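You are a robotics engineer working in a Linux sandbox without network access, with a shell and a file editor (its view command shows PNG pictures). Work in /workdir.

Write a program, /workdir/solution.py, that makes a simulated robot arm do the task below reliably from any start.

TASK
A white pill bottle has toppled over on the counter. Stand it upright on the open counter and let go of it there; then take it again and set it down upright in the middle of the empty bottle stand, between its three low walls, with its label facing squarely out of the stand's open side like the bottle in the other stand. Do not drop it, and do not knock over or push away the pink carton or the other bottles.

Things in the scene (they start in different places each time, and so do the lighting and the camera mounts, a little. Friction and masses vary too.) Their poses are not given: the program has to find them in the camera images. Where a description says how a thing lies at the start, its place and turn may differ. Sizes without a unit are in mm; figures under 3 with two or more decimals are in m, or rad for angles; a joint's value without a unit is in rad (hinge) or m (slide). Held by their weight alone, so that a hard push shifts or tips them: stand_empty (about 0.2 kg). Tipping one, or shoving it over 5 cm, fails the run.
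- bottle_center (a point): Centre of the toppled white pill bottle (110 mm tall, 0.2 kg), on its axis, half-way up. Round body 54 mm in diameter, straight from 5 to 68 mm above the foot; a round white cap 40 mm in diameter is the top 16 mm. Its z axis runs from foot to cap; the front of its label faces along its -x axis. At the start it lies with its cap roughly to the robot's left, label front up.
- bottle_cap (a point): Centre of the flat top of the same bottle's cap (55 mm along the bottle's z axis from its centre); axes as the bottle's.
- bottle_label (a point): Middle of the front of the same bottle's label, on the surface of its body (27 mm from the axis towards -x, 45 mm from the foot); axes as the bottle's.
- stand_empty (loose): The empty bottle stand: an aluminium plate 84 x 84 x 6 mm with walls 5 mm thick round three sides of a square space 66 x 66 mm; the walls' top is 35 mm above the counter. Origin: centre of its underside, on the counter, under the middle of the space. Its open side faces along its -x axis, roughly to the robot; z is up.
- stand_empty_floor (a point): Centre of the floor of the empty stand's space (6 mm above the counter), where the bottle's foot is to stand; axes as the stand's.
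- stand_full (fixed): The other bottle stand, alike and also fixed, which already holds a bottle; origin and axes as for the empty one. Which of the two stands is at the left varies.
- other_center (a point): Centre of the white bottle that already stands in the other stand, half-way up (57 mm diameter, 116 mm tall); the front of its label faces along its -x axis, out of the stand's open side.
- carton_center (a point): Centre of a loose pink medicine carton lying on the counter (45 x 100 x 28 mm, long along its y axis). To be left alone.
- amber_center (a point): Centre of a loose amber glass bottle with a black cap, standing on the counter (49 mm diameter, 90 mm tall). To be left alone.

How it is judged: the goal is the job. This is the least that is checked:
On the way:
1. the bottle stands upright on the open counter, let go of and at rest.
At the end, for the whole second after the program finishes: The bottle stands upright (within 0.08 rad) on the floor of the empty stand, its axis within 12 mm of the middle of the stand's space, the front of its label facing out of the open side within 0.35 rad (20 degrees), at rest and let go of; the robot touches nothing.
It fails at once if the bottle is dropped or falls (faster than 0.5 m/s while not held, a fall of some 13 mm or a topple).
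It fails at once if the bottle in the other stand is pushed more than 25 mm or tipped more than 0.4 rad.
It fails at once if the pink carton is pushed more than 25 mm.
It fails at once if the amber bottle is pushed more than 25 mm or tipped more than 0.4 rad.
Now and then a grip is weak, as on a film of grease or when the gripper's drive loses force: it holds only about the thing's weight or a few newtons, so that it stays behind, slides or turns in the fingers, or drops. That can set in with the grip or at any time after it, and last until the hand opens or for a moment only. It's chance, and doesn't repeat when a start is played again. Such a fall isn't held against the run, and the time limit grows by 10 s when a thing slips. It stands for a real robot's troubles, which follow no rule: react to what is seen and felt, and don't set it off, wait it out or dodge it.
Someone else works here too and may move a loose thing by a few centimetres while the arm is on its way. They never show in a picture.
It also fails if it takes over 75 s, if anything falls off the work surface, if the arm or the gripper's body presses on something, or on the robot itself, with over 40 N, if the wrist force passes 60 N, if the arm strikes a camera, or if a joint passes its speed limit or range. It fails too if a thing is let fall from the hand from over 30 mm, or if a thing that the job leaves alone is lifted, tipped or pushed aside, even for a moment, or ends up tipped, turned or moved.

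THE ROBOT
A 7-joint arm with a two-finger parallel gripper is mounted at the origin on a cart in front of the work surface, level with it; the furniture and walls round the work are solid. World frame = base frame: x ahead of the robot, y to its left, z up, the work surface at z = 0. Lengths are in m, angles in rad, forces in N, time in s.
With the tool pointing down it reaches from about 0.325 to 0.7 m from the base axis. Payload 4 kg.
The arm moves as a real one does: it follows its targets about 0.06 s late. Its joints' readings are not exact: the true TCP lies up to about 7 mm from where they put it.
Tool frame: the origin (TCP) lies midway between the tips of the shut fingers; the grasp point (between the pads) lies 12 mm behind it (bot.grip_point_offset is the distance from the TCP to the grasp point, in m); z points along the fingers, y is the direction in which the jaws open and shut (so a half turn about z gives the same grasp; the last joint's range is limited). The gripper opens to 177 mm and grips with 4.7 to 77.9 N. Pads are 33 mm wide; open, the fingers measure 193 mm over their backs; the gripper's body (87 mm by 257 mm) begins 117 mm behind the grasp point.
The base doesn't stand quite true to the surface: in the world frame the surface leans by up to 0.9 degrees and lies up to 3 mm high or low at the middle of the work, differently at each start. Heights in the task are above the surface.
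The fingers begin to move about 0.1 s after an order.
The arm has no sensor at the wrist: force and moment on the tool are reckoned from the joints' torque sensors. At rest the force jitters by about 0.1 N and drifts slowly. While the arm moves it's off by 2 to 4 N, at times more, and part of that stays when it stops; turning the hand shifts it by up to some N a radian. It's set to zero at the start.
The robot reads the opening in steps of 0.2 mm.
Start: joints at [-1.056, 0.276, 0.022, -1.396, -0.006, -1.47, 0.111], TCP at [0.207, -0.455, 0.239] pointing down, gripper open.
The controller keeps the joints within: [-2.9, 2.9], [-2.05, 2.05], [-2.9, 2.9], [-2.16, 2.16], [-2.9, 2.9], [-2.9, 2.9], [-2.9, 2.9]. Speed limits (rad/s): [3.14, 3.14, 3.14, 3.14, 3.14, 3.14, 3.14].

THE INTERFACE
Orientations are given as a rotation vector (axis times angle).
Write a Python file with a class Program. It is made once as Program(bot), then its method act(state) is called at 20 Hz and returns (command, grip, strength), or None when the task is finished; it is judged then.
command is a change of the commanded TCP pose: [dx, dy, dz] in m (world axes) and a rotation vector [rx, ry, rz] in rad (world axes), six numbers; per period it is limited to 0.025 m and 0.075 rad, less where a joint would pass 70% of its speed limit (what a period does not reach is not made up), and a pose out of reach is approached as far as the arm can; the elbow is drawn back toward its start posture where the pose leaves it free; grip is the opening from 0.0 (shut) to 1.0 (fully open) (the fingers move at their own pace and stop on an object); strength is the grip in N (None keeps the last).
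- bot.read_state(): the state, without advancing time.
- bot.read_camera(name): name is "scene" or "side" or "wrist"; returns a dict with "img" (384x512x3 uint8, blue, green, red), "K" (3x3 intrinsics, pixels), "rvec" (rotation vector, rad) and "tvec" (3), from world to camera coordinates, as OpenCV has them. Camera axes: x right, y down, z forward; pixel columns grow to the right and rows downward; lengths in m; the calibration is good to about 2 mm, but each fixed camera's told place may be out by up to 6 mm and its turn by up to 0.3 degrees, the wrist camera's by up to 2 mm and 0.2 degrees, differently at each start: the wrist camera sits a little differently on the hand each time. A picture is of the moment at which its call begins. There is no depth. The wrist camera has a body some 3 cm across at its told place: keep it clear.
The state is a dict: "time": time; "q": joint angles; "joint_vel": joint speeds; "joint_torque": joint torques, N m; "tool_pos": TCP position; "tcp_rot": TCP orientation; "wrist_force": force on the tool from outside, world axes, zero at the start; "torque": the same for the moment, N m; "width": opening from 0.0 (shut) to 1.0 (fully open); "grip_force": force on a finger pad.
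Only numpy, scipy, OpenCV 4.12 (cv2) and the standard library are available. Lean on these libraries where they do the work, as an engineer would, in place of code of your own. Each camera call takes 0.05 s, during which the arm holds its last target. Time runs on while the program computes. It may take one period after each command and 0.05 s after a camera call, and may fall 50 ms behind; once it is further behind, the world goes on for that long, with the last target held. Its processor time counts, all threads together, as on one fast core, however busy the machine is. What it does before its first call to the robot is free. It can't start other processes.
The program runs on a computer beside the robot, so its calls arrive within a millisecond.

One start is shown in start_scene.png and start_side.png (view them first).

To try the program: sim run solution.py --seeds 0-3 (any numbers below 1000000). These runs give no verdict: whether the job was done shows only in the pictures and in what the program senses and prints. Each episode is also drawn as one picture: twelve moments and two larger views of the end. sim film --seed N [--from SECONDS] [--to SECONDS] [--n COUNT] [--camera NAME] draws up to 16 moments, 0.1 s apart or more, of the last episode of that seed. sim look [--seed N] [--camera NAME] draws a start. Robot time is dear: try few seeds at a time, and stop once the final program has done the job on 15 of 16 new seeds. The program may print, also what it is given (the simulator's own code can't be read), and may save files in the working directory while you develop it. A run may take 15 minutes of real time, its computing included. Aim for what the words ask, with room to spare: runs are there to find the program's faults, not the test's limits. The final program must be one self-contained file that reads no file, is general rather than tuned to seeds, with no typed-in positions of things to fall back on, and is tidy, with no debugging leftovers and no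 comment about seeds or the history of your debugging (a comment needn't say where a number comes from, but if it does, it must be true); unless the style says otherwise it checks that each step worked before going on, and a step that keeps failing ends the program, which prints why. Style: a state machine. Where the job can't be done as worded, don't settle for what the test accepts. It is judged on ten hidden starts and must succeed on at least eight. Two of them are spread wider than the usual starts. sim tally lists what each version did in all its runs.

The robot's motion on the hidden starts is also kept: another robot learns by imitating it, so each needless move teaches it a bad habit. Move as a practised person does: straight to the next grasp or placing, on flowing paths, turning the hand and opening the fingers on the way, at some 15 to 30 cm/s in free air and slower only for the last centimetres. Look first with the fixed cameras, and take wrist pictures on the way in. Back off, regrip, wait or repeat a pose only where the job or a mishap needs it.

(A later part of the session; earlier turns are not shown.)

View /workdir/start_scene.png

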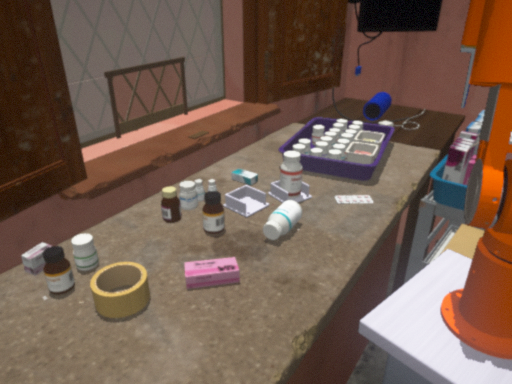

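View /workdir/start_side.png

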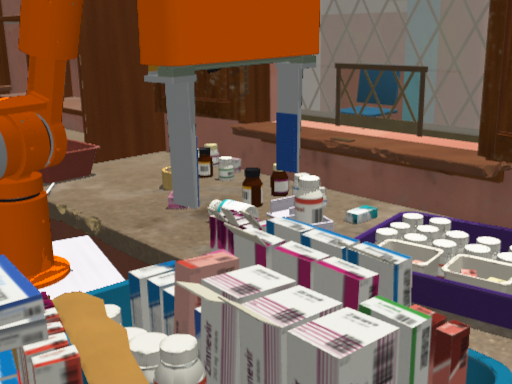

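```bash
cd /workdir; cat > an.py <<'E'
import sys,glob,pickle
from solution import *
np.set_printoptions(precision=1,suppress=True,linewidth=220)
def load(k):
    f=sorted(glob.glob('data/r_*'));return pickle.load(open(f[int(k)] if len(k)<5 else [x for x in f if k in x][0],'rb'))
def mkview(p):return View(p['shot'],Arm.frame_of(p['st']),p['st']['width']*FULL_OPENING)
def sheet(pics,n=5):
    T=[]
    for p in pics:
        v=mkview(p);im=p['shot']['img'].copy();a=p['after']
        b=a['bottle'] if a['held'] is None or p['before']['held'] is None else v.hand@a['held']
        for sh,w,col in((BOTTLE,b,(0,0,255)),(STAND,a['stand'],(0,255,0)),(FULL_STAND,a['full'],(255,0,255))):
            if w is None:continue
            for u in v.project(v.outline(sh,w)[0]):
                if 0<=u[0]<511 and 0<=u[1]<383:im[int(round(u[1])),int(round(u[0]))]=col
        im=im[:330,56:456].copy();cv2.putText(im,'%.2f %s'%(p['st']['time'],p['state']),(3,15),0,.5,(0,255,255));T.append(im)
    T+=[T[0]*0]*(-len(T)%n)
    cv2.imwrite('m.png',np.vstack([np.hstack(T[i:i+n]) for i in range(0,len(T),n)]))
if __name__=='__main__':
    log,pics,_=load(sys.argv[2]);t0,t1=(float(x) for x in sys.argv[3:5]) if len(sys.argv)>3 else(0,99)
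    if 'l' in sys.argv[1]:
      for l in log:
        st=l['st']
        if t0<=st['time']<=t1:
            F=Arm.frame_of(st);print('%.2f %-9s'%(st['time'],l['state']),l['target']*[1e3,1e3,1e3,57.3,57.3],'err',(F[:3,3]-l['target'][:3])*1e3,'F',st['wrist_force'],'j',l['jolt'],'w %.1f g %.0f cpu %.0f'%(st['width']*177,st['grip_force'],l['cpu']*1e3),'q4,7 %.2f %.2f v %.1f'%(st['q'][3],st['q'][6],abs(st['joint_vel']).max()))
    pics=[p for p in pics if t0<=p['st']['time']<=t1]
    if 'p' in sys.argv[1]:
      for p in pics:
        a=p['after'];v=mkview(p);m=v.without((STAND,a['stand']),(FULL_STAND,a['full']));b=a['bottle']
        if p['before']['held'] is not None and a['held'] is not None:
            e=v.hand@p['before']['held'];f=Fit(v,BOTTLE,e,IN_HAND,m,v.hand[:3,:3],(9,5,3));x='slip %.1f'%(gap_between(f.pose,e)*1e3)
        else:f=Fit(v,BOTTLE,b,FROM_NEAR,m);x=''
        s='' 
        if a['stand'] is not None:
            g=Fit(v,STAND,a['stand'],FROM_NEAR,v.without((BOTTLE,b),(FULL_STAND,a['full'])));s=(a['stand'][:3,3]*1e3,round(57.3*heading(a['stand'][:3,0]),1),'%.2f %.2f %.2f'%(g.support,g.conflict,g.seen))
        print('%.2f %-9s'%(p['st']['time'],p['state']),b[:3,3]*1e3,'%.1f'%(57.3*heading(b[:3,0 if is_upright(b) else 2])),'%.2f %.2f %.2f'%(f.support,f.conflict,f.seen),x,'|',*s)
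      sheet(pics)
E
python3 an.py lp -2
```

View /workdir/pics/film_11_0.png

```text
0.00 TAKE_BODY [ 207.1 -454.9  250.5  -65.3   -0.4] err [ 2.1  1.5 -4.1] F [0. 0. 0.] j [0. 0. 0.] w 177.0 g 0 cpu 262 q4,7 -1.40 0.11 v 0.0
0.30 TAKE_BODY [ 207.7 -453.8  250.3  -64.9   -0.4] err [ 1.5  0.5 -3.9] F [-1.5 -2.1 -0.5] j [-1.5 -2.1 -0.5] w 177.0 g 0 cpu 0 q4,7 -1.40 0.11 v 0.0
0.35 TAKE_BODY [ 209.2 -451.3  249.8  -64.1   -0.6] err [-0.1 -2.2 -3.5] F [-1.6 -2.1 -0.6] j [-0.8 -1.1 -0.4] w 177.0 g 0 cpu 0 q4,7 -1.40 0.11 v 0.0
0.40 TAKE_BODY [ 211.8 -446.7  249.   -62.7   -0.8] err [-2.7 -6.7 -2.4] F [-0.4 -2.6 -0.2] j [ 0.3 -1.5  0.1] w 172.8 g 0 cpu 0 q4,7 -1.40 0.11 v 0.0
0.45 TAKE_BODY [ 215.8 -439.8  247.7  -60.5   -1.2] err [ -6.9 -12.4  -1.1] F [-1.2 -1.8 -1.4] j [-0.5 -0.8 -1.2] w 164.7 g 0 cpu 0 q4,7 -1.40 0.10 v 0.3
0.50 TAKE_BODY [ 221.  -430.8  246.   -57.6   -1.7] err [-12.6 -18.    0.2] F [-0.7 -1.9 -1.4] j [ 0.  -0.8 -1.1] w 155.3 g 0 cpu 0 q4,7 -1.41 0.09 v 0.4
0.55 TAKE_BODY [ 227.  -420.4  244.1  -54.2   -2.2] err [-17.1 -22.4   1.4] F [-3.8 -0.9 -1. ] j [-3.1  0.2 -0.7] w 145.6 g 0 cpu 2 q4,7 -1.42 0.07 v 0.5
0.60 TAKE_BODY [ 233.5 -409.1  242.   -50.6   -2.9] err [-17.6 -24.8   1.9] F [-1.6 -2.1 -0.3] j [-0.6 -0.   0. ] w 135.7 g 0 cpu 0 q4,7 -1.43 0.04 v 0.6
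0.65 TAKE_BODY [ 240.2 -397.6  239.9  -47.    -3.5] err [-17.5 -25.6   2.1] F [-2.1  0.8  0.3] j [-0.7  2.8  0.9] w 125.8 g 0 cpu 0 q4,7 -1.45 0.01 v 0.6
0.70 TAKE_BODY [ 246.8 -386.1  237.7  -43.3   -4.1] err [-16.7 -25.6   2.2] F [-2.5 -0.4 -1.7] j [-1.6  1.6 -0.7] w 115.8 g 0 cpu 0 q4,7 -1.47 -0.03 v 0.7
0.75 TAKE_BODY [ 253.4 -374.6  235.6  -39.6   -4.7] err [-15.3 -25.1   2.2] F [-3.1  0.3 -0.9] j [-2.1  2.2  0.3] w 105.9 g 0 cpu 0 q4,7 -1.48 -0.06 v 0.7
0.80 TAKE_BODY [ 260.  -363.1  233.5  -36.    -5.3] err [-13.4 -24.2   2.2] F [-2.1 -0.1 -1.9] j [-0.7  1.7 -0.7] w 95.8 g 0 cpu 0 q4,7 -1.50 -0.10 v 0.7
0.85 TAKE_BODY [ 266.7 -351.6  231.3  -32.3   -6. ] err [-12.3 -23.4   2.2] F [ 0.4  0.3 -0.5] j [2.2 1.7 0.2] w 86.5 g 0 cpu 0 q4,7 -1.51 -0.13 v 0.7
0.90 TAKE_BODY [ 273.3 -340.1  229.2  -28.6   -6.6] err [-12.4 -23.4   2.3] F [-2.4  0.4 -1.1] j [-0.1  1.  -0.5] w 82.2 g 0 cpu 0 q4,7 -1.53 -0.16 v 0.6
0.95 TAKE_BODY [ 279.9 -328.6  227.1  -24.9   -7.2] err [-12.7 -23.6   2.3] F [-3.9 -0.4 -0.8] j [-1.6 -0.4 -0.2] w 80.8 g 0 cpu 0 q4,7 -1.54 -0.19 v 0.5
1.00 TAKE_BODY [ 286.6 -317.1  225.   -21.3   -7.8] err [-12.9 -23.7   2.3] F [-4.8 -0.3 -1.3] j [-2.5 -0.4 -0. ] w 80.2 g 0 cpu 0 q4,7 -1.55 -0.21 v 0.5
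1.05 TAKE_BODY [ 293.2 -305.6  222.8  -17.6   -8.5] err [-13.  -23.8   2.3] F [-3.  -0.6 -2.2] j [-0.7 -0.7 -0.9] w 80.0 g 0 cpu 1 q4,7 -1.57 -0.24 v 0.5
1.10 TAKE_BODY [ 299.8 -294.1  220.7  -13.9   -9.1] err [-13.  -23.8   2.3] F [-3.7 -0.2 -1.4] j [-1.4 -0.5 -0.4] w 80.0 g 0 cpu 0 q4,7 -1.58 -0.26 v 0.5
1.15 TAKE_BODY [ 306.5 -282.6  218.6  -10.3   -9.7] err [-13.  -23.7   2.4] F [-3.6 -1.6 -0.9] j [-1.3 -1.7  0.1] w 80.0 g 0 cpu 0 q4,7 -1.59 -0.29 v 0.5
1.20 TAKE_BODY [ 313.1 -271.1  216.5   -6.6  -10.3] err [-13.  -23.7   2.4] F [-3.  -0.5 -1.5] j [ 0.1 -0.5 -0.5] w 80.0 g 0 cpu 0 q4,7 -1.60 -0.31 v 0.5
1.25 TAKE_BODY [ 319.7 -259.6  214.3   -2.9  -11. ] err [-12.9 -23.6   2.4] F [-4.5 -2.7  0.9] j [-1.  -2.4  2.1] w 80.0 g 0 cpu 42 q4,7 -1.61 -0.33 v 0.5
1.35 TAKE_BODY [ 326.4 -248.1  212.2    0.8  -11.6] err [-11.  -20.7   2.1] F [-4.8 -3.5  0.2] j [-1.  -3.2  1.6] w 80.0 g 0 cpu 0 q4,7 -1.62 -0.35 v 0.2
1.40 TAKE_BODY [ 333.2 -236.5  210.1    4.4  -12.2] err [-19.8 -29.6   3.5] F [-10.4  -6.2   0.5] j [-6.8 -5.8  1.8] w 80.0 g 0 cpu 0 q4,7 -1.63 -0.36 v 0.5
1.45 TAKE_BODY [ 340.  -224.9  208.     8.1  -12.8] err [-18.3 -27.9   3. ] F [-6.8 -0.3 -1.6] j [-3.5  0.2 -0.2] w 80.0 g 0 cpu 0 q4,7 -1.64 -0.38 v 0.6
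1.50 TAKE_BODY [ 347.  -213.3  205.9   11.8  -13.4] err [-16.2 -26.2   3.2] F [-7.   1.6  0.1] j [-3.4  2.7  1.2] w 80.0 g 0 cpu 0 q4,7 -1.65 -0.39 v 0.6
1.55 TAKE_BODY [ 354.  -201.6  203.7   15.5  -14. ] err [-14.5 -24.6   3.9] F [-4.1 -1.  -1.4] j [-0.1  1.2 -1.1] w 80.0 g 0 cpu 0 q4,7 -1.66 -0.41 v 0.7
1.60 TAKE_BODY [ 361.1 -189.8  201.6   19.1  -14.7] err [-13.9 -23.3   4.3] F [-3.9  0.5 -1.8] j [ 0.8  3.6 -2.2] w 80.0 g 0 cpu 19 q4,7 -1.66 -0.43 v 0.6
1.70 TAKE_BODY [ 368.3 -178.1  199.5   22.8  -15.3] err [-12.8 -21.1   4.1] F [-7.  -3.2  0.5] j [-1.2 -0.1  0.2] w 80.0 g 0 cpu 0 q4,7 -1.67 -0.45 v 0.3
1.75 TAKE_BODY [ 375.4 -166.3  197.4   26.5  -15.9] err [-19.5 -31.8   5.6] F [-10.4  -9.7  -0.9] j [-3.5 -7.8 -1.1] w 80.0 g 0 cpu 0 q4,7 -1.67 -0.46 v 0.6
1.80 TAKE_BODY [ 382.6 -154.5  195.4   30.1  -16.5] err [-17.7 -29.6   4.8] F [ 0.5 -5.9 -4.8] j [ 7.4 -5.2 -4.2] w 80.0 g 0 cpu 0 q4,7 -1.68 -0.47 v 0.7
1.85 TAKE_BODY [ 389.8 -142.8  193.3   33.8  -17.1] err [-16.3 -27.2   4.7] F [-3.4 -4.2 -1.1] j [ 2.1 -4.3  0.4] w 80.0 g 0 cpu 0 q4,7 -1.68 -0.48 v 0.7
1.90 TAKE_BODY [ 397.  -131.   191.2   37.5  -17.7] err [-15.4 -25.2   4.7] F [-6.1 -4.9 -0. ] j [-0.6 -4.6  0.6] w 80.0 g 0 cpu 1 q4,7 -1.68 -0.50 v 0.7
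1.95 TAKE_BODY [ 404.1 -119.2  189.1   41.2  -18.3] err [-14.8 -23.8   4.7] F [-5.2 -0.7 -1.3] j [ 0.4  1.4 -0.1] w 80.0 g 0 cpu 22 q4,7 -1.68 -0.51 v 0.6
2.05 TAKE_BODY [ 411.3 -107.6  186.9   44.8  -19. ] err [-13.8 -21.3   4.2] F [-4.3 -3.3 -0.1] j [1.1 1.3 1.3] w 80.0 g 0 cpu 0 q4,7 -1.69 -0.53 v 0.4
2.10 TAKE_BODY [418.3 -96.3 184.5  48.3 -19.6] err [-18.2 -32.3   6.2] F [ -8.7 -14.9   0.7] j [-3.5 -9.8  1.7] w 80.0 g 0 cpu 0 q4,7 -1.69 -0.54 v 0.6
2.15 TAKE_BODY [424.8 -85.7 181.6  51.6 -20.3] err [-16.4 -28.9   6.1] F [-5.3 -2.6  0.3] j [-0.6  2.7  1.3] w 80.0 g 0 cpu 1 q4,7 -1.69 -0.56 v 0.7
2.20 TAKE_BODY [430.7 -76.3 177.9  54.6 -21.1] err [-14.9 -24.4   7.2] F [-7.7 -2.8 -1.5] j [-3.4  1.7 -0.3] w 80.0 g 0 cpu 0 q4,7 -1.69 -0.57 v 0.6
2.25 TAKE_BODY [435.8 -68.3 173.3  57.1 -22. ] err [-12.2 -18.9   9. ] F [-5.9 -3.4  1.7] j [-1.2  0.3  2.3] w 80.0 g 0 cpu 1 q4,7 -1.69 -0.58 v 0.7
2.30 TAKE_BODY [440.  -61.5 167.7  59.2 -22.9] err [-10.3 -15.5  10.9] F [-5.9 -2.8  0.5] j [-0.2  1.3  0.6] w 80.0 g 0 cpu 28 q4,7 -1.69 -0.59 v 0.6
2.40 TAKE_BODY [443.5 -55.7 161.3  61.  -24. ] err [ -8.  -11.6  11.4] F [-6.5 -3.1  0.9] j [-1.2 -0.1  0.8] w 80.0 g 0 cpu 0 q4,7 -1.69 -0.60 v 0.4
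2.45 TAKE_BODY [446.6 -50.5 154.6  62.6 -25.1] err [ -8.5 -18.5  14.8] F [ -6.  -11.    2.5] j [ 0.5 -8.   2.4] w 80.0 g 0 cpu 0 q4,7 -1.69 -0.60 v 0.5
2.50 TAKE_BODY [449.5 -45.6 147.6  64.2 -26.2] err [ -7.9 -16.6  15. ] F [-4.8 -4.9 -1. ] j [ 2.  -1.8 -1.5] w 80.0 g 0 cpu 0 q4,7 -1.70 -0.59 v 0.6
2.55 TAKE_BODY [452.4 -40.6 140.7  65.7 -27.3] err [ -7.3 -14.1  15. ] F [-3.7 -5.7  0.5] j [ 2.2 -3.   0.1] w 80.0 g 0 cpu 1 q4,7 -1.70 -0.58 v 0.6
2.60 TAKE_BODY [455.2 -35.7 133.7  67.3 -28.4] err [ -6.7 -11.9  14.8] F [-5.  -5.9 -1. ] j [ 1.3 -3.  -1.7] w 80.0 g 0 cpu 0 q4,7 -1.70 -0.57 v 0.5
2.65 TAKE_BODY [458.1 -30.7 126.8  68.8 -29.6] err [ -6.4 -10.8  14.6] F [-5.4 -5.4 -0.7] j [ 0.6 -2.1 -2. ] w 80.0 g 0 cpu 42 q4,7 -1.71 -0.56 v 0.5
2.75 TAKE_BODY [460.9 -25.7 119.9  70.3 -30.7] err [-6.1 -8.8 12.8] F [-6.6 -4.7  3.4] j [-0.7 -0.8  2.7] w 80.0 g 0 cpu 0 q4,7 -1.71 -0.56 v 0.4
2.80 TAKE_BODY [463.6 -20.8 113.   71.8 -31.8] err [ -6.2 -16.6  15.7] F [ -4.4 -10.7   0.8] j [ 1.  -5.4  0.1] w 80.0 g 0 cpu 0 q4,7 -1.71 -0.55 v 0.5
2.85 TAKE_BODY [466.1 -16.6 106.4  73.2 -32.8] err [ -6.4 -16.3  15.1] F [-5.2 -7.3  0.4] j [-0.3 -1.4  0.6] w 80.0 g 0 cpu 0 q4,7 -1.72 -0.54 v 0.5
2.90 TAKE_BODY [468.  -13.4 100.1  74.3 -33.6] err [ -5.4 -13.   14.2] F [-3.6 -6.   0.6] j [ 1.3 -0.4  1.4] w 80.0 g 0 cpu 0 q4,7 -1.72 -0.53 v 0.6
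2.95 TAKE_BODY [469.3 -11.6  94.4  75.2 -34.3] err [-4.2 -8.1 13. ] F [-5.5 -5.6  2.3] j [-0.3 -0.1  2.4] w 80.0 g 0 cpu 0 q4,7 -1.72 -0.52 v 0.4
3.00 TAKE_BODY [469.9 -11.3  89.2  75.8 -34.7] err [-2.3 -1.6 11.3] F [-3.1 -3.5 -0.6] j [ 2.1  2.1 -0.7] w 80.0 g 0 cpu 16 q4,7 -1.73 -0.52 v 0.4
3.10 TAKE_BODY [469.9 -12.5  84.5  76.1 -34.9] err [-1.3  1.3  9.1] F [-4.4 -5.6  2.9] j [0.9 0.7 2.3] w 80.0 g 0 cpu 0 q4,7 -1.73 -0.52 v 0.2
3.15 TAKE_BODY [469.5 -14.6  80.1  76.2 -35. ] err [ 0.5  1.4 10.1] F [-3.9 -6.4  0.6] j [ 0.9  0.3 -0.1] w 80.0 g 0 cpu 0 q4,7 -1.74 -0.52 v 0.2
3.20 TAKE_BODY [468.9 -17.2  76.   76.2 -35. ] err [0.6 3.  9. ] F [-5.4 -5.8  0.4] j [-0.6  0.8 -0.2] w 80.0 g 0 cpu 0 q4,7 -1.74 -0.51 v 0.3
3.25 TAKE_BODY [468.2 -20.   71.8  76.2 -35. ] err [0.9 5.2 8.2] F [-3.8 -4.6  1.8] j [0.6 1.2 1.3] w 80.0 g 0 cpu 0 q4,7 -1.75 -0.51 v 0.3
3.30 TAKE_BODY [467.5 -22.7  67.7  76.2 -35. ] err [1.  5.4 8.1] F [-5.5 -4.9 -0.9] j [-1.5  0.7 -2.3] w 80.0 g 0 cpu 0 q4,7 -1.76 -0.51 v 0.3
3.35 TAKE_BODY [466.8 -25.5  63.6  76.2 -35. ] err [1.  4.9 8.1] F [-5.  -6.9  1.3] j [-0.9 -1.2 -0.1] w 80.0 g 0 cpu 17 q4,7 -1.77 -0.51 v 0.3
3.45 TAKE_BODY [466.  -28.2  59.5  76.2 -35. ] err [0.6 3.1 7.3] F [-6.1 -4.4  4.3] j [-2.   1.3  3.8] w 80.0 g 0 cpu 0 q4,7 -1.77 -0.51 v 0.2
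3.50 TAKE_BODY [465.3 -31.   55.4  76.2 -35. ] err [1.5 4.  8.2] F [-4.8 -3.9  1.7] j [-0.6  1.9  0.5] w 80.0 g 0 cpu 0 q4,7 -1.78 -0.51 v 0.3
3.55 TAKE_BODY [464.6 -33.7  51.3  76.2 -35. ] err [1.1 4.7 8. ] F [-5.9 -4.8 -0. ] j [-1.2  0.6 -0.5] w 80.0 g 0 cpu 0 q4,7 -1.79 -0.51 v 0.3
3.60 TAKE_BODY [463.9 -36.5  47.2  76.1 -35. ] err [1.  5.4 7.8] F [-5.1 -6.3 -0.8] j [ 0.1 -0.9 -1.7] w 80.0 g 0 cpu 0 q4,7 -1.79 -0.51 v 0.3
3.65 TAKE_BODY [463.2 -39.2  43.1  76.1 -35. ] err [1.  5.3 7.7] F [-4.9 -4.5  0.2] j [ 0.4  0.3 -1.3] w 80.0 g 0 cpu 0 q4,7 -1.80 -0.51 v 0.3
3.70 TAKE_BODY [462.5 -41.8  39.3  76.1 -35. ] err [0.9 4.9 7.4] F [-4.3 -5.1  0.4] j [ 1.  -0.5 -1. ] w 80.0 g 0 cpu 0 q4,7 -1.81 -0.51 v 0.3
3.75 TAKE_BODY [461.9 -44.   35.9  76.1 -35. ] err [0.7 4.5 6.7] F [-5.3 -4.5 -1.1] j [ 0.2  0.1 -2.6] w 80.0 g 0 cpu 0 q4,7 -1.81 -0.51 v 0.3
3.80 TAKE_BODY [461.4 -45.8  33.2  76.1 -35. ] err [0.4 3.7 5.5] F [-4.8 -6.6  1.5] j [ 0.7 -2.   0.6] w 80.0 g 0 cpu 0 q4,7 -1.82 -0.51 v 0.2
3.85 TAKE_BODY [461.1 -47.1  31.3  76.1 -35. ] err [0.1 2.6 4.1] F [-5.8 -6.8  1.9] j [-0.8 -2.2  1.8] w 80.0 g 0 cpu 0 q4,7 -1.82 -0.52 v 0.2
3.90 TAKE_BODY [460.9 -47.9  30.2  76.1 -35. ] err [-0.2  1.5  2.5] F [-4.6 -5.5  0.4] j [ 0.4 -0.6  0.3] w 80.0 g 0 cpu 0 q4,7 -1.83 -0.52 v 0.2
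3.95 TAKE_BODY [460.8 -48.2  29.7  76.1 -35. ] err [-0.3  0.3  1.2] F [-6.1 -5.3  0.7] j [-1.1 -0.4  1. ] w 80.0 g 0 cpu 0 q4,7 -1.83 -0.52 v 0.2
4.00 TAKE_BODY [460.8 -48.3  29.5  76.1 -35. ] err [-0.1 -0.8  0.4] F [-6.  -4.   1.4] j [-1.1  0.8  1. ] w 80.0 g 0 cpu 0 q4,7 -1.83 -0.52 v 0.1
4.05 TAKE_BODY [460.8 -48.3  29.5  76.1 -35. ] err [ 0.1 -1.5  0.1] F [-4.7 -3.3  0.8] j [ 0.4  2.6 -0.1] w 80.0 g 0 cpu 0 q4,7 -1.83 -0.52 v 0.1
4.10 TAKE_BODY [460.8 -48.3  29.5  76.1 -35. ] err [-0.5 -1.8 -0.3] F [-4.7 -4.5  0.7] j [ 0.4  1.6 -0.2] w 75.6 g 0 cpu 0 q4,7 -1.83 -0.52 v 0.1
4.15 TAKE_BODY [460.8 -48.3  29.5  76.1 -35. ] err [-1.3 -1.8 -0.5] F [-3.9 -3.9  1.3] j [1.4 2.1 0.2] w 67.7 g 0 cpu 0 q4,7 -1.83 -0.53 v 0.1
4.20 TAKE_BODY [460.8 -48.3  29.5  76.1 -35. ] err [-1.9 -1.6 -0.7] F [-4.6 -4.2  0.8] j [ 1.3  1.2 -0.3] w 58.4 g 0 cpu 0 q4,7 -1.83 -0.53 v 0.1
4.25 TAKE_BODY [460.8 -48.3  29.5  76.1 -35. ] err [-1.7 -1.1 -0.7] F [-2.5 -5.9  1.1] j [ 2.8 -1.2  0.3] w 52.1 g 35 cpu 0 q4,7 -1.83 -0.53 v 0.1
4.30 STAND_UP  [460.8 -48.3  29.6  76.1 -35. ] err [-1.6 -0.6 -0.8] F [-3.1 -5.7 -0.6] j [ 2.2 -1.4 -1.4] w 52.1 g 35 cpu 43 q4,7 -1.83 -0.53 v 0.1
4.40 STAND_UP  [460.8 -48.3  30.   76.1 -35. ] err [-1.3 -0.4 -1.2] F [-4.9 -6.1 -1.9] j [-0.3 -2.2 -3. ] w 52.1 g 35 cpu 0 q4,7 -1.82 -0.54 v 0.1
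4.45 STAND_UP  [460.8 -48.3  31.1  76.1 -35. ] err [-1.1 -0.4 -2.2] F [-4.2 -6.2 -2.8] j [ 0.5 -2.2 -3.6] w 52.1 g 35 cpu 0 q4,7 -1.82 -0.54 v 0.1
4.50 STAND_UP  [460.8 -48.3  33.   76.1 -34.8] err [-1.  -0.1 -3.9] F [-4.  -6.4 -1.8] j [ 0.3 -2.1 -2.7] w 52.1 g 35 cpu 0 q4,7 -1.82 -0.54 v 0.1
4.55 STAND_UP  [460.8 -48.3  35.8  76.1 -34.2] err [-1.1  0.  -6.1] F [-4.  -5.8 -1. ] j [-0.5 -0.9 -1.9] w 52.1 g 35 cpu 0 q4,7 -1.82 -0.55 v 0.1
4.60 STAND_UP  [460.8 -48.4  39.1  76.1 -33.1] err [-1.7  0.1 -9. ] F [-4.6 -5.5 -2.6] j [-0.8  0.2 -2.7] w 52.1 g 35 cpu 0 q4,7 -1.82 -0.56 v 0.2
4.65 STAND_UP  [460.7 -48.4  42.8  76.1 -31.3] err [ -1.9   0.6 -10.5] F [-5.7 -6.6 -3.9] j [-2.1 -0.6 -2.6] w 52.1 g 35 cpu 27 q4,7 -1.82 -0.57 v 0.3
4.75 STAND_UP  [460.7 -48.4  46.5  76.1 -28.8] err [ 0.1  1.  -8.8] F [-4.  -7.4 -4.6] j [ 0.1 -1.2 -2.8] w 52.1 g 35 cpu 1 q4,7 -1.82 -0.59 v 0.4
4.80 STAND_UP  [460.7 -48.5  50.   76.1 -25.7] err [  0.1   3.  -10.4] F [-5.5 -3.  -4. ] j [-1.4  3.2 -2.2] w 52.1 g 35 cpu 0 q4,7 -1.82 -0.62 v 0.7
4.85 STAND_UP  [460.6 -48.5  53.2  76.1 -22.2] err [ 0.9  3.1 -9.4] F [-4.1 -6.  -2.9] j [-0.   0.1 -0.8] w 52.1 g 35 cpu 0 q4,7 -1.83 -0.66 v 0.9
4.90 STAND_UP  [460.6 -48.6  56.2  76.1 -18.5] err [ 1.1  2.7 -8.3] F [-4.8 -4.9 -2.6] j [-0.5  1.2 -0.4] w 52.1 g 35 cpu 0 q4,7 -1.84 -0.71 v 1.1
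4.95 STAND_UP  [460.5 -48.6  59.   76.1 -14.7] err [ 1.   1.5 -7.1] F [-4.1 -5.9 -3.1] j [0.2 0.3 0.1] w 52.1 g 35 cpu 0 q4,7 -1.85 -0.77 v 1.3
5.00 STAND_UP  [460.5 -48.7  61.5  76.1 -11. ] err [ 0.8  0.3 -6. ] F [-5.7 -6.2 -3.3] j [-0.6 -0.2  0.7] w 52.1 g 35 cpu 15 q4,7 -1.86 -0.84 v 1.4
5.10 STAND_UP  [460.4 -48.7  63.6  76.1  -7.3] err [-0.8 -9.4 -2.5] F [ -5.7 -11.8  -1.3] j [-0.9 -5.5  2.6] w 52.1 g 35 cpu 0 q4,7 -1.86 -0.92 v 1.4
5.15 STAND_UP  [460.4 -48.8  65.6  76.1  -3.6] err [-0.1  0.7 -5.4] F [-6.2 -3.3 -2.5] j [-1.7  2.2  1. ] w 52.1 g 35 cpu 0 q4,7 -1.87 -0.99 v 1.7
5.20 STAND_UP  [460.4 -48.8  67.3  76.1   0.2] err [ 1.2  2.  -4.3] F [-3.7 -4.8 -3.1] j [ 0.8  0.7 -0.1] w 52.1 g 35 cpu 0 q4,7 -1.87 -1.08 v 1.7
5.25 STAND_UP  [460.3 -48.9  68.8  76.1   3.9] err [ 0.7 -0.3 -3.4] F [-5.6 -8.9 -2.9] j [-1.1 -3.   0.2] w 52.1 g 35 cpu 0 q4,7 -1.87 -1.17 v 1.8
5.30 STAND_UP  [460.3 -48.9  70.1  76.1   7.6] err [-0.4 -1.2 -3.3] F [-2.2 -4.7 -4.3] j [ 3.   1.4 -1.4] w 52.1 g 35 cpu 1 q4,7 -1.87 -1.26 v 1.9
5.35 STAND_UP  [460.2 -49.   71.1  76.1  11.3] err [-2.4 -1.  -3.7] F [-4.5 -6.6 -1.8] j [ 1.2 -0.5  1.1] w 52.1 g 35 cpu 17 q4,7 -1.87 -1.35 v 1.9
5.45 STAND_UP  [460.2 -49.   71.8  76.1  15.1] err [-5.  -9.4 -3. ] F [-7.8 -7.  -0.5] j [-2.1 -1.5  2.3] w 52.1 g 35 cpu 0 q4,7 -1.86 -1.47 v 1.6
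5.50 STAND_UP  [460.1 -49.1  72.3  76.1  18.8] err [-2.1  1.2 -1.8] F [-2.   6.  -4.6] j [ 3.6 12.8 -1.9] w 52.1 g 35 cpu 1 q4,7 -1.86 -1.55 v 1.7
5.55 STAND_UP  [460.1 -49.1  72.6  76.1  22.5] err [-1.3  1.4 -0.6] F [-4.6 -3.3 -1.8] j [0.  1.4 1.2] w 52.1 g 35 cpu 0 q4,7 -1.85 -1.64 v 1.8
5.60 STAND_UP  [460.  -49.2  72.7  76.1  26.2] err [-0.9 -2.1 -0.5] F [-5.  -3.9 -3.2] j [-0.9  1.7 -0.2] w 52.1 g 35 cpu 0 q4,7 -1.84 -1.73 v 1.8
5.65 STAND_UP  [460.  -49.2  72.4  76.1  30. ] err [-1.  -4.1 -0. ] F [-5.2 -6.2 -3.3] j [-0.1  0.5 -1. ] w 52.1 g 35 cpu 0 q4,7 -1.84 -1.82 v 1.7
5.70 STAND_UP  [459.9 -49.3  71.8  76.1  33.7] err [-1.8 -5.9  0.2] F [-3.9 -6.4 -5.5] j [-0.5 -0.8 -2.4] w 52.1 g 35 cpu 18 q4,7 -1.83 -1.90 v 1.5
5.80 STAND_UP  [459.9 -49.4  70.8  76.1  37.4] err [-3.3 -9.5 -0.4] F [-9.8 -7.1 -1.3] j [-5.3 -2.2  0.5] w 52.1 g 35 cpu 0 q4,7 -1.82 -1.98 v 1.0
5.85 STAND_UP  [459.8 -49.4  69.5  76.1  41.1] err [1.  0.6 3.2] F [ 1.1  4.6 -3.8] j [ 5.9  8.2 -1.3] w 52.1 g 35 cpu 0 q4,7 -1.81 -2.04 v 1.4
< truncated lines 102-142 >
...9 -3.1] F [-4.6 -7.3 -1.8] j [-0.9 -1.5  0.8] w 82.1 g 0 cpu 1 q4,7 -1.81 -1.35 v 0.8
8.20 TAKE_CAP  [461.1 -47.2 103.2  76.1   0.1] err [-2.4 -0.1 -2. ] F [-4.8 -7.1 -0.9] j [-0.6 -1.3  0.7] w 82.1 g 0 cpu 0 q4,7 -1.81 -1.31 v 0.5
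8.25 TAKE_CAP  [461.1 -47.1 103.5  76.1   0. ] err [-1.5  4.2 -1.2] F [-5.7 -4.6 -0.5] j [-1.4  0.4  0.5] w 82.1 g 0 cpu 0 q4,7 -1.81 -1.29 v 0.4
8.30 TAKE_CAP  [461.2 -46.9 103.6  76.1   0. ] err [ 1.   7.2 -0.5] F [-2.8 -3.1 -0.7] j [1.5 1.6 0.3] w 82.1 g 0 cpu 0 q4,7 -1.80 -1.29 v 0.1
8.35 TAKE_CAP  [461.2 -46.8 103.7  76.1   0. ] err [ 0.7  4.6 -0. ] F [-4.6 -7.7 -1.5] j [ 0.1 -3.1 -0.5] w 82.1 g 0 cpu 13 q4,7 -1.80 -1.29 v 0.1
8.45 TAKE_CAP  [461.2 -46.7 103.9  76.1   0. ] err [-0.7  1.7  0.1] F [-4.8 -5.2 -0.8] j [-0.1  0.9  0.6] w 82.1 g 0 cpu 0 q4,7 -1.80 -1.29 v 0.1
8.50 TAKE_CAP  [461.2 -46.5 104.1  76.1   0. ] err [-0.8  0.8 -0.1] F [-3.4 -5.2 -1.4] j [ 1.3  0.9 -0. ] w 82.1 g 0 cpu 0 q4,7 -1.80 -1.29 v 0.1
8.55 TAKE_CAP  [461.2 -46.3 104.4  76.1   0. ] err [-0.7  0.1 -0.4] F [-4.1 -4.6 -1.4] j [ 0.6  1.2 -0.6] w 82.1 g 0 cpu 0 q4,7 -1.80 -1.29 v 0.1
8.60 TAKE_CAP  [461.2 -46.1 104.8  76.1   0. ] err [-0.7 -0.5 -0.6] F [-3.9 -6.  -2.1] j [ 0.8 -0.1 -1.3] w 82.1 g 0 cpu 1 q4,7 -1.80 -1.29 v 0.1
8.65 TAKE_CAP  [461.2 -45.9 105.1  76.1   0. ] err [-0.6 -0.9 -0.7] F [-4.7 -5.9 -1.4] j [ 0.1 -1.  -0.7] w 82.1 g 0 cpu 0 q4,7 -1.80 -1.29 v 0.1
8.70 TAKE_CAP  [461.1 -45.7 105.3  76.1   0. ] err [-0.6 -1.2 -0.7] F [-5.  -5.5 -1.3] j [-1.  -0.4 -0.2] w 82.1 g 0 cpu 0 q4,7 -1.80 -1.29 v 0.0
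8.75 TAKE_CAP  [461.1 -45.6 105.4  76.1   0. ] err [-0.5 -1.2 -0.5] F [-4.2 -5.2 -1.9] j [ 0.2 -0.  -0.5] w 82.1 g 0 cpu 0 q4,7 -1.80 -1.29 v 0.0
8.80 TAKE_CAP  [461.1 -45.6 105.4  76.1   0. ] err [-0.5 -0.9 -0.4] F [-4.  -5.5 -1.8] j [-0.  -0.3 -0.4] w 77.7 g 0 cpu 0 q4,7 -1.80 -1.29 v 0.0
8.85 TAKE_CAP  [461.1 -45.6 105.4  76.1   0. ] err [-0.5 -0.8 -0.4] F [-4.5 -5.1 -1.5] j [-0.5  0.4 -0.1] w 69.6 g 0 cpu 0 q4,7 -1.79 -1.29 v 0.0
8.90 TAKE_CAP  [461.1 -45.6 105.4  76.1   0. ] err [-0.5 -0.7 -0.4] F [-4.6 -5.3 -1.7] j [-0.2  0.4 -0.4] w 60.4 g 0 cpu 0 q4,7 -1.79 -1.29 v 0.0
8.95 TAKE_CAP  [461.1 -45.6 105.4  76.1   0. ] err [-0.5 -0.6 -0.4] F [-5.  -5.7 -1.4] j [-0.6  0.   0.3] w 50.7 g 0 cpu 0 q4,7 -1.79 -1.29 v 0.0
9.00 TAKE_CAP  [461.1 -45.6 105.4  76.1   0. ] err [-0.6 -0.6 -0.5] F [-4.3 -6.1 -1. ] j [ 0.2 -0.6  0.6] w 40.8 g 1 cpu 1 q4,7 -1.79 -1.29 v 0.0
9.05 TAKE_CAP  [461.1 -45.6 105.4  76.1   0. ] err [-0.6 -0.6 -0.5] F [-5.9 -6.4 -1.5] j [-1.5 -1.1  0.2] w 39.7 g 35 cpu 1 q4,7 -1.79 -1.30 v 0.0
9.10 CARRY     [461.1 -45.6 105.5  76.1   0. ] err [-0.6 -0.6 -0.5] F [-5.9 -6.4 -1.4] j [-1.6 -1.1  0.4] w 39.7 g 35 cpu 15 q4,7 -1.79 -1.30 v 0.0
9.20 CARRY     [461.1 -45.6 106.   76.1   0. ] err [-0.5 -0.5 -1. ] F [-5.7 -6.5 -1.2] j [-1.2 -1.1  0.4] w 39.7 g 35 cpu 1 q4,7 -1.79 -1.30 v 0.0
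9.25 CARRY     [461.1 -45.6 107.1  76.1   0. ] err [-0.5 -0.5 -2. ] F [-5.7 -6.6 -2.4] j [-1.1 -1.1 -0.9] w 39.7 g 35 cpu 0 q4,7 -1.79 -1.30 v 0.0
9.30 CARRY     [461.2 -45.5 108.9  76.    0. ] err [-0.6 -0.5 -3.7] F [-5.  -6.4 -3.4] j [-0.2 -0.5 -2. ] w 39.7 g 35 cpu 2 q4,7 -1.79 -1.30 v 0.0
9.35 CARRY     [461.3 -45.  111.4  75.7   0. ] err [-1.  -0.9 -5.5] F [-3.2 -5.7 -4.1] j [ 2.3  0.5 -2.7] w 39.7 g 35 cpu 0 q4,7 -1.79 -1.30 v 0.1
9.40 CARRY     [461.7 -43.9 114.2  74.8   0. ] err [-1.6 -2.  -7.2] F [-5.3 -6.5 -4.8] j [ 0.5 -0.1 -3.5] w 39.7 g 35 cpu 0 q4,7 -1.79 -1.30 v 0.1
9.45 CARRY     [462.2 -41.8 116.6  73.2   0. ] err [-2.2 -3.7 -7.8] F [-5.3 -6.4 -4.1] j [ 0.5  0.1 -2.7] w 39.7 g 35 cpu 24 q4,7 -1.78 -1.29 v 0.2
9.55 CARRY     [463.1 -38.8 118.4  70.9   0. ] err [-2.  -5.1 -5.9] F [-5.6 -6.3 -4.5] j [ 0.1  0.1 -2.7] w 39.7 g 35 cpu 3 q4,7 -1.77 -1.27 v 0.4
9.60 CARRY     [464.3 -35.  119.5  68.    0.1] err [-2.6 -7.8 -5.1] F [-5.2 -8.  -3.4] j [ 0.1 -1.5 -0.5] w 39.7 g 35 cpu 1 q4,7 -1.77 -1.24 v 0.7
9.65 CARRY     [465.7 -30.6 119.9  64.6   0.1] err [ -3.2 -10.7  -3.5] F [-6.  -9.3 -2.6] j [-0.8 -2.9  1.2] w 39.7 g 35 cpu 0 q4,7 -1.76 -1.20 v 1.0
9.70 CARRY     [467.2 -26.  120.   60.9   0.1] err [ -3.8 -12.3  -1.9] F [-4.6 -7.3 -4.4] j [ 0.6 -0.9 -0.3] w 39.7 g 35 cpu 0 q4,7 -1.76 -1.14 v 1.2
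9.75 CARRY     [468.7 -21.3 120.1  57.2   0.1] err [ -4.2 -11.9  -0.4] F [-6.  -7.4 -3. ] j [-0.7 -1.   1.4] w 39.7 g 35 cpu 2 q4,7 -1.76 -1.07 v 1.4
9.80 CARRY     [470.3 -16.7 120.1  53.5   0.1] err [ -4.5 -10.9   0.1] F [-3.9 -5.5 -1.6] j [1.4 1.  2.8] w 39.7 g 35 cpu 15 q4,7 -1.75 -1.00 v 1.4
9.90 CARRY     [471.9 -12.  120.2  49.7   0.2] err [-2.5 -7.7  0.3] F [-5.3 -6.6 -2. ] j [0.2 0.6 1.8] w 39.7 g 35 cpu 1 q4,7 -1.75 -0.92 v 1.2
9.95 CARRY     [473.5  -7.4 120.3  46.    0.2] err [ -3.1 -11.3   0.5] F [-5.7 -6.6 -3.5] j [-0.3  1.   0.4] w 39.7 g 35 cpu 1 q4,7 -1.74 -0.86 v 1.4
10.00 CARRY     [475.   -2.7 120.3  42.3   0.2] err [ -3.8 -13.3   0.6] F [-6.7 -6.3 -4.5] j [-1.1  1.3 -1.3] w 39.7 g 35 cpu 1 q4,7 -1.74 -0.78 v 1.5
10.05 CARRY     [476.6   1.9 120.4  38.6   0.2] err [ -4.7 -12.6   0.5] F [-7.  -3.4 -1.7] j [-1.7  3.9  1.1] w 39.7 g 35 cpu 0 q4,7 -1.73 -0.71 v 1.5
10.10 CARRY     [478.2   6.6 120.5  34.9   0.3] err [ -4.5 -10.6   0.3] F [-4.4 -3.9 -0.5] j [0.5 3.  2. ] w 39.7 g 35 cpu 0 q4,7 -1.73 -0.63 v 1.5
10.15 CARRY     [479.9  11.  120.6  31.4   0.3] err [-4.5 -8.8  0.4] F [-4.8 -2.  -1.8] j [0.7 4.6 0.7] w 39.7 g 35 cpu 18 q4,7 -1.72 -0.56 v 1.4
10.25 CARRY     [482.   15.  120.7  28.2   0.3] err [-3.1 -7.   0.4] F [-5.8 -4.3 -2.6] j [-0.4  2.1  0.2] w 39.7 g 35 cpu 0 q4,7 -1.71 -0.48 v 0.5
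10.30 CARRY     [484.6  18.4 120.8  25.7   0.3] err [-5.1 -9.3  0.5] F [-4.9 -3.6 -2.1] j [1.3 2.9 0.7] w 39.7 g 35 cpu 0 q4,7 -1.71 -0.43 v 1.2
10.35 CARRY     [487.8  21.1 120.8  23.9   0.3] err [-7.6 -9.2  0.4] F [-8.2 -6.  -2.9] j [-2.  -0.9 -0.3] w 39.7 g 35 cpu 0 q4,7 -1.70 -0.36 v 1.2
10.40 CARRY     [491.8  23.  120.9  22.8   0.3] err [-8.6 -6.3  0.4] F [-4.7 -2.  -2.8] j [ 1.   1.7 -1. ] w 39.7 g 35 cpu 2 q4,7 -1.69 -0.31 v 0.9
10.45 CARRY     [496.2  24.4 120.9  22.3   0.3] err [-9.8 -2.8  0.5] F [-6.7  2.  -3.7] j [-1.4  5.7 -1.9] w 39.7 g 35 cpu 0 q4,7 -1.68 -0.28 v 0.6
10.50 CARRY     [501.   25.3 120.9  22.1   0.3] err [-10.6  -1.7   0.5] F [-7.1 -2.4 -2.8] j [-2.2  1.4 -0.9] w 39.7 g 35 cpu 24 q4,7 -1.67 -0.25 v 0.3
10.60 CARRY     [505.9  26.1 120.9  22.1   0.3] err [-8.8 -1.3  0.5] F [-5.3 -3.2 -2.7] j [ 0.1  0.8 -0.4] w 39.7 g 35 cpu 2 q4,7 -1.66 -0.24 v 0.2
10.65 CARRY     [510.8  26.9 121.   22.1   0.3] err [-12.1  -1.9   0.3] F [-7.4 -3.8 -2.6] j [-2.   0.1  0.1] w 39.7 g 35 cpu 0 q4,7 -1.65 -0.24 v 0.2
10.70 CARRY     [515.8  27.7 121.   22.1   0.3] err [-11.7  -1.7   0. ] F [-5.7 -1.8 -1.6] j [0.1 1.  1.3] w 39.7 g 35 cpu 0 q4,7 -1.63 -0.24 v 0.3
10.75 CARRY     [520.7  28.5 121.1  22.1   0.3] err [-11.   -1.4  -0. ] F [-7.  -2.7 -3.3] j [-0.1 -0.5 -0.4] w 39.7 g 35 cpu 0 q4,7 -1.62 -0.24 v 0.3
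10.80 CARRY     [525.6  29.3 121.1  22.1   0.3] err [-10.8  -1.3  -0.2] F [-5.4 -2.5 -3.1] j [ 0.6 -0.3 -0.3] w 39.7 g 35 cpu 1 q4,7 -1.60 -0.24 v 0.3
10.85 CARRY     [530.6  30.2 121.2  22.1   0.3] err [-10.7  -1.4  -0.4] F [-6.5 -1.3 -2.6] j [0.4 1.5 0.1] w 39.7 g 35 cpu 19 q4,7 -1.59 -0.24 v 0.3
10.95 CARRY     [535.5  31.  121.2  22.1   0.3] err [-8.6 -1.3 -0.4] F [-5.3 -2.4 -5.5] j [ 1.1  0.4 -2.9] w 39.7 g 35 cpu 0 q4,7 -1.57 -0.24 v 0.3
11.00 CARRY     [540.4  31.8 121.3  22.1   0.3] err [-11.7  -1.9  -0.6] F [-7.9 -2.2 -5.2] j [-1.5  0.7 -2.6] w 39.7 g 35 cpu 0 q4,7 -1.56 -0.24 v 0.3
11.05 CARRY     [545.3  32.6 121.4  22.1   0.3] err [-11.1  -2.   -0.7] F [-5.5 -2.8 -3.3] j [ 0.9 -0.2 -0.5] w 39.7 g 35 cpu 2 q4,7 -1.54 -0.24 v 0.3
11.10 CARRY     [549.8  33.4 121.3  22.1   0.3] err [-10.1  -1.8  -0.5] F [-6.6 -4.  -4.2] j [-0.5 -1.9 -1.3] w 39.7 g 35 cpu 1 q4,7 -1.53 -0.23 v 0.3
11.15 CARRY     [553.8  34.1 121.2  22.1   0.3] err [-8.9 -1.6 -0.3] F [-6.4 -2.6 -4.3] j [-0.4 -0.1 -1.1] w 39.7 g 35 cpu 1 q4,7 -1.51 -0.23 v 0.3
11.20 CARRY     [557.   34.6 120.7  22.1   0.3] err [-7.2 -1.4  0.1] F [-6.7 -1.8 -4.5] j [-0.7  0.5 -0.4] w 39.7 g 35 cpu 0 q4,7 -1.50 -0.23 v 0.3
11.25 CARRY     [559.1  35.  119.9  22.1   0.3] err [-4.7 -1.1  0.6] F [-7.1 -2.5 -2.8] j [-1.1 -0.2  1.4] w 39.7 g 35 cpu 0 q4,7 -1.49 -0.23 v 0.2
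11.30 CARRY     [560.4  35.2 118.9  22.1   0.3] err [-2.7 -0.7  1.3] F [-6.5 -2.1 -3. ] j [-0.5  0.5  1.6] w 39.7 g 35 cpu 0 q4,7 -1.48 -0.23 v 0.1
11.35 CARRY     [561.   35.3 117.7  22.1   0.3] err [-1.4 -0.5  1.7] F [-7.2 -1.  -3.7] j [-0.7  1.7  0.5] w 39.7 g 35 cpu 1 q4,7 -1.47 -0.23 v 0.1
11.40 CARRY     [561.1  35.3 116.4  22.1   0.3] err [-0.7 -0.4  1.8] F [-5.5 -2.  -2.9] j [1.  0.7 1.3] w 39.7 g 35 cpu 1 q4,7 -1.47 -0.23 v 0.1
11.45 CARRY     [561.2  35.3 115.2  22.1   0.3] err [-1.  -0.4  1.9] F [-5.5 -2.5 -4.1] j [1.1 0.  0.1] w 39.7 g 35 cpu 1 q4,7 -1.47 -0.23 v 0.0
11.50 CARRY     [561.2  35.3 114.   22.1   0.3] err [-1.2 -0.5  2.4] F [-6.1 -2.2 -4.1] j [ 0.5  0.1 -0.4] w 39.7 g 35 cpu 1 q4,7 -1.47 -0.23 v 0.0
11.55 CARRY     [561.2  35.3 112.8  22.1   0.3] err [-1.  -0.5  3.1] F [-6.7 -1.5 -3. ] j [0.1 0.4 0.4] w 39.7 g 35 cpu 0 q4,7 -1.47 -0.23 v 0.1
11.60 CARRY     [561.2  35.3 111.5  22.1   0.3] err [-0.  -0.4  3.5] F [-6.3 -2.1 -1.5] j [ 0.5 -0.   1.5] w 39.7 g 35 cpu 0 q4,7 -1.47 -0.23 v 0.1
11.65 CARRY     [561.2  35.3 110.1  22.1   0.3] err [ 0.7 -0.2  3.6] F [-5.6 -2.5 -1.9] j [ 0.4 -0.5  1.5] w 39.7 g 35 cpu 0 q4,7 -1.47 -0.23 v 0.1
11.70 CARRY     [561.2  35.3 108.6  22.1   0.3] err [ 0.9 -0.1  3.5] F [-4.6 -2.5 -2.8] j [ 1.2 -0.4  1.1] w 39.7 g 35 cpu 1 q4,7 -1.48 -0.23 v 0.1
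11.75 WITHDRAW  [561.2  35.3 111.4  22.1   0.3] err [ 1.  -0.2  0. ] F [-4.5 -2.7  5.7] j [ 1.3 -0.5  9.2] w 39.7 g 35 cpu 0 q4,7 -1.48 -0.23 v 0.1
11.80 WITHDRAW  [561.2  35.3 111.4  22.1   0.3] err [ 1.2 -0.2 -0.1] F [-4.2 -1.9  9.1] j [ 2.   0.3 12.7] w 39.7 g 35 cpu 0 q4,7 -1.48 -0.23 v 0.0
11.85 WITHDRAW  [561.2  35.3 111.4  22.1   0.3] err [ 1.2 -0.2 -0.1] F [-4.4 -2.4  9.1] j [ 1.9 -0.2 11.5] w 39.7 g 35 cpu 0 q4,7 -1.48 -0.23 v 0.0
11.90 WITHDRAW  [561.2  35.3 111.4  22.1   0.3] err [ 1.  -0.4 -1. ] F [-2.7 -2.9 -2.5] j [ 3.3 -0.6 -0.2] w 43.9 g 0 cpu 1 q4,7 -1.48 -0.23 v 0.0
11.95 WITHDRAW  [561.2  35.3 111.4  22.1   0.3] err [ 0.8 -0.4 -0.4] F [-2.8 -2.5  0.6] j [2.3 0.1 2.3] w 52.0 g 0 cpu 0 q4,7 -1.48 -0.23 v 0.0
12.00 WITHDRAW  [561.2  35.3 111.5  22.1   0.3] err [ 0.4 -0.3 -1.2] F [-4.1 -3.4 -3.3] j [ 0.4 -0.8 -5.2] w 59.5 g 0 cpu 0 q4,7 -1.48 -0.23 v 0.0
12.05 WITHDRAW  [561.2  35.3 112.3  22.1   0.3] err [ 0.  -0.3 -1.7] F [-5.2 -3.  -1.1] j [-0.8 -0.6 -8.4] w 62.4 g 0 cpu 0 q4,7 -1.48 -0.23 v 0.0
12.10 WITHDRAW  [561.2  35.3 114.3  22.1   0.3] err [-0.4 -0.3 -4.1] F [-4.9 -3.  -2. ] j [-0.6 -0.5 -9.4] w 63.5 g 0 cpu 0 q4,7 -1.48 -0.23 v 0.0
12.15 WITHDRAW  [561.2  35.3 117.9  22.1   0.3] err [-0.9 -0.4 -7.4] F [-3.7 -2.8 -0.8] j [-0.2 -0.4 -5.6] w 63.9 g 0 cpu 0 q4,7 -1.48 -0.23 v 0.0
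12.20 WITHDRAW  [561.2  35.3 123.3  22.1   0.3] err [ -1.7  -0.5 -12.4] F [-5.1 -1.8 -3.1] j [-1.6  0.9 -2.1] w 63.9 g 0 cpu 0 q4,7 -1.48 -0.22 v 0.1
12.25 WITHDRAW  [561.2  35.3 130.3  22.1   0.3] err [ -2.7  -0.6 -16.5] F [-7.1 -0.6 -2.5] j [-3.6  2.4 -0.8] w 63.9 g 0 cpu 0 q4,7 -1.48 -0.22 v 0.3
12.30 WITHDRAW  [561.2  35.3 138.5  22.1   0.3] err [ -3.   -0.7 -18.9] F [-6.  -1.8 -3.3] j [-1.5  1.2 -1.8] w 64.1 g 0 cpu 0 q4,7 -1.47 -0.22 v 0.3
12.35 WITHDRAW  [561.2  35.3 146.9  22.1   0.3] err [ -2.6  -0.7 -19.7] F [-6.4 -1.6 -1. ] j [-1.9  1.3  0.5] w 64.1 g 0 cpu 0 q4,7 -1.46 -0.22 v 0.4
12.40 WITHDRAW  [561.2  35.3 154.7  22.1   0.3] err [ -2.1  -0.6 -19. ] F [-6.3 -2.  -4.1] j [-1.3  0.9 -2.6] w 64.1 g 0 cpu 0 q4,7 -1.44 -0.22 v 0.4
12.45 WITHDRAW  [561.2  35.3 161.2  22.1   0.3] err [ -1.8  -0.6 -16.9] F [-6.1 -2.4 -1.7] j [-1.2 -0.1  0.6] w 64.1 g 0 cpu 0 q4,7 -1.43 -0.22 v 0.4
12.50 WITHDRAW  [561.2  35.3 166.   22.1   0.3] err [ -1.5  -0.6 -13.6] F [-3.9 -1.7 -1.1] j [1.7 0.1 1.7] w 64.1 g 0 cpu 0 q4,7 -1.41 -0.22 v 0.3
12.55 WITHDRAW  [561.2  35.3 169.1  22.1   0.3] err [-1.3 -0.6 -9.9] F [-5.  -1.8  0.1] j [ 1.2 -0.1  2.9] w 64.1 g 0 cpu 0 q4,7 -1.40 -0.22 v 0.3
12.60 WITHDRAW  [561.2  35.3 170.7  22.1   0.3] err [-1.1 -0.6 -6.5] F [-4.8 -1.7 -0.8] j [ 1.5 -0.   2.1] w 64.1 g 0 cpu 0 q4,7 -1.39 -0.22 v 0.2
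12.65 DONE      [561.2  35.3 170.7  22.1   0.3] err [-1.  -0.5 -3.1] F [-4.9 -2.  -1.2] j [ 1.3 -0.2  1.3] w 64.1 g 0 cpu 19 q4,7 -1.39 -0.22 v 0.1
0.00 SURVEY    [ 438.2 -105.3   27. ] 75.7 0.93 0.00 0.75  | [557.8  24.8  -0.1] 7.6 0.91 0.01 0.90
1.25 TAKE_BODY [ 447.9 -100.1   27.7] 76.1 1.00 0.00 0.42  | [557.8  24.8  -0.1] 7.6 0.00 0.00 0.00
1.60 TAKE_BODY [ 447.9 -100.1   27.7] 76.1 0.94 0.00 0.30  | [557.8  24.8  -0.1] 7.6 0.00 0.00 0.00
1.95 TAKE_BODY [449.3 -99.8  28.4] 76.2 1.00 0.00 0.48  | [557.8  24.8  -0.1] 7.6 0.00 0.00 0.00
2.30 TAKE_BODY [449.4 -98.5  29.6] 76.2 1.00 0.00 1.00  | [557.8  24.8  -0.1] 7.6 0.00 0.92 0.03
2.65 TAKE_BODY [449.1 -97.9  28.8] 76.2 0.96 0.00 1.00  | [562.5  36.2  -0.1] 8.3 0.95 0.00 0.31
3.00 TAKE_BODY [448.5 -98.2  27.3] 76.1 0.89 0.00 1.00  | [562.1  36.9   0.8] 8.3 0.97 0.02 0.61
3.35 TAKE_BODY [448.4 -98.5  27. ] 76.1 0.87 0.00 1.00  | [562.   36.7   0.6] 8.2 0.95 0.02 0.61
4.30 TAKE_BODY [447.9 -97.7  27.3] 76.0 1.00 0.00 0.54  | [562.   36.7   0.6] 8.2 1.00 0.00 0.29
4.65 STAND_UP  [447.6 -96.5  30.1] 76.0 0.98 0.00 0.54 slip 0.2 | [562.   36.7   0.6] 8.2 1.00 0.00 0.30
5.00 STAND_UP  [450.6 -94.6  39.7] 76.0 1.00 0.00 0.54 slip 0.2 | [562.   36.7   0.6] 8.2 1.00 0.00 0.44
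5.35 STAND_UP  [449.1 -87.   34.9] 75.4 0.98 0.00 0.54 slip 0.4 | [562.   36.7   0.6] 8.2 0.96 0.00 0.81
5.70 STAND_UP  [453.3 -77.8  27.6] 75.7 0.98 0.00 0.54 slip 0.3 | [562.   36.7   0.6] 8.2 0.97 0.00 1.00
6.05 STAND_UP  [456.1 -64.   13. ] 75.3 0.96 0.00 0.41 slip 0.3 | [562.   36.7   0.6] 8.2 0.99 0.00 0.88
6.95 LET_GO    [460.5 -48.1  -1. ] 62.1 0.98 0.00 0.71  | [562.   36.7   0.6] 8.2 1.00 0.00 0.76
7.30 TAKE_CAP  [460.6 -48.2  -0.7] 61.3 0.96 0.00 0.75  | [562.   36.7   0.6] 8.2 1.00 0.00 0.83
7.65 TAKE_CAP  [461.  -47.5  -1. ] 63.9 0.98 0.00 1.00  | [562.   36.7   0.6] 8.2 1.00 0.00 1.00
8.00 TAKE_CAP  [461.2 -46.8  -0.2] 62.3 0.95 0.00 1.00  | [562.   36.7   0.6] 8.2 0.99 0.00 1.00
8.35 TAKE_CAP  [461.1 -45.6   1.4] 61.4 1.00 0.00 1.00  | [562.   36.7   0.6] 8.2 0.86 0.00 0.94
9.10 TAKE_CAP  [461.6 -45.2   2.8] 62.1 0.97 0.00 0.58  | [562.   36.7   0.6] 8.2 0.95 0.00 0.87
9.45 CARRY     [460.6 -44.4   6.6] 61.6 1.00 0.00 0.56 slip 0.6 | [564.5  34.    1.4] 8.1 0.96 0.00 0.87
9.80 CARRY     [467.  -26.7  18.1] 46.8 0.92 0.00 0.58 slip 0.3 | [563.8  34.2   1.6] 8.3 0.83 0.00 0.91
10.15 CARRY     [477.1   2.8  18.8] 24.2 0.97 0.00 0.58 slip 0.4 | [562.8  34.8   2. ] 8.4 1.00 0.00 1.00
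10.50 CARRY     [492.4  23.8  19.3] 8.6 0.97 0.00 0.58 slip 1.1 | [562.5  35.4   2.3] 8.4 0.99 0.00 1.00
10.85 CARRY     [521.8  28.8  18.6] 7.9 1.00 0.00 0.26 slip 0.7 | [562.5  35.4   2.5] 8.4 0.97 0.00 0.78
12.65 WITHDRAW  [564.5  35.2   9.2] 8.1 0.83 0.00 0.40  | [562.5  35.4   2.5] 8.4 1.00 0.00 0.63
```

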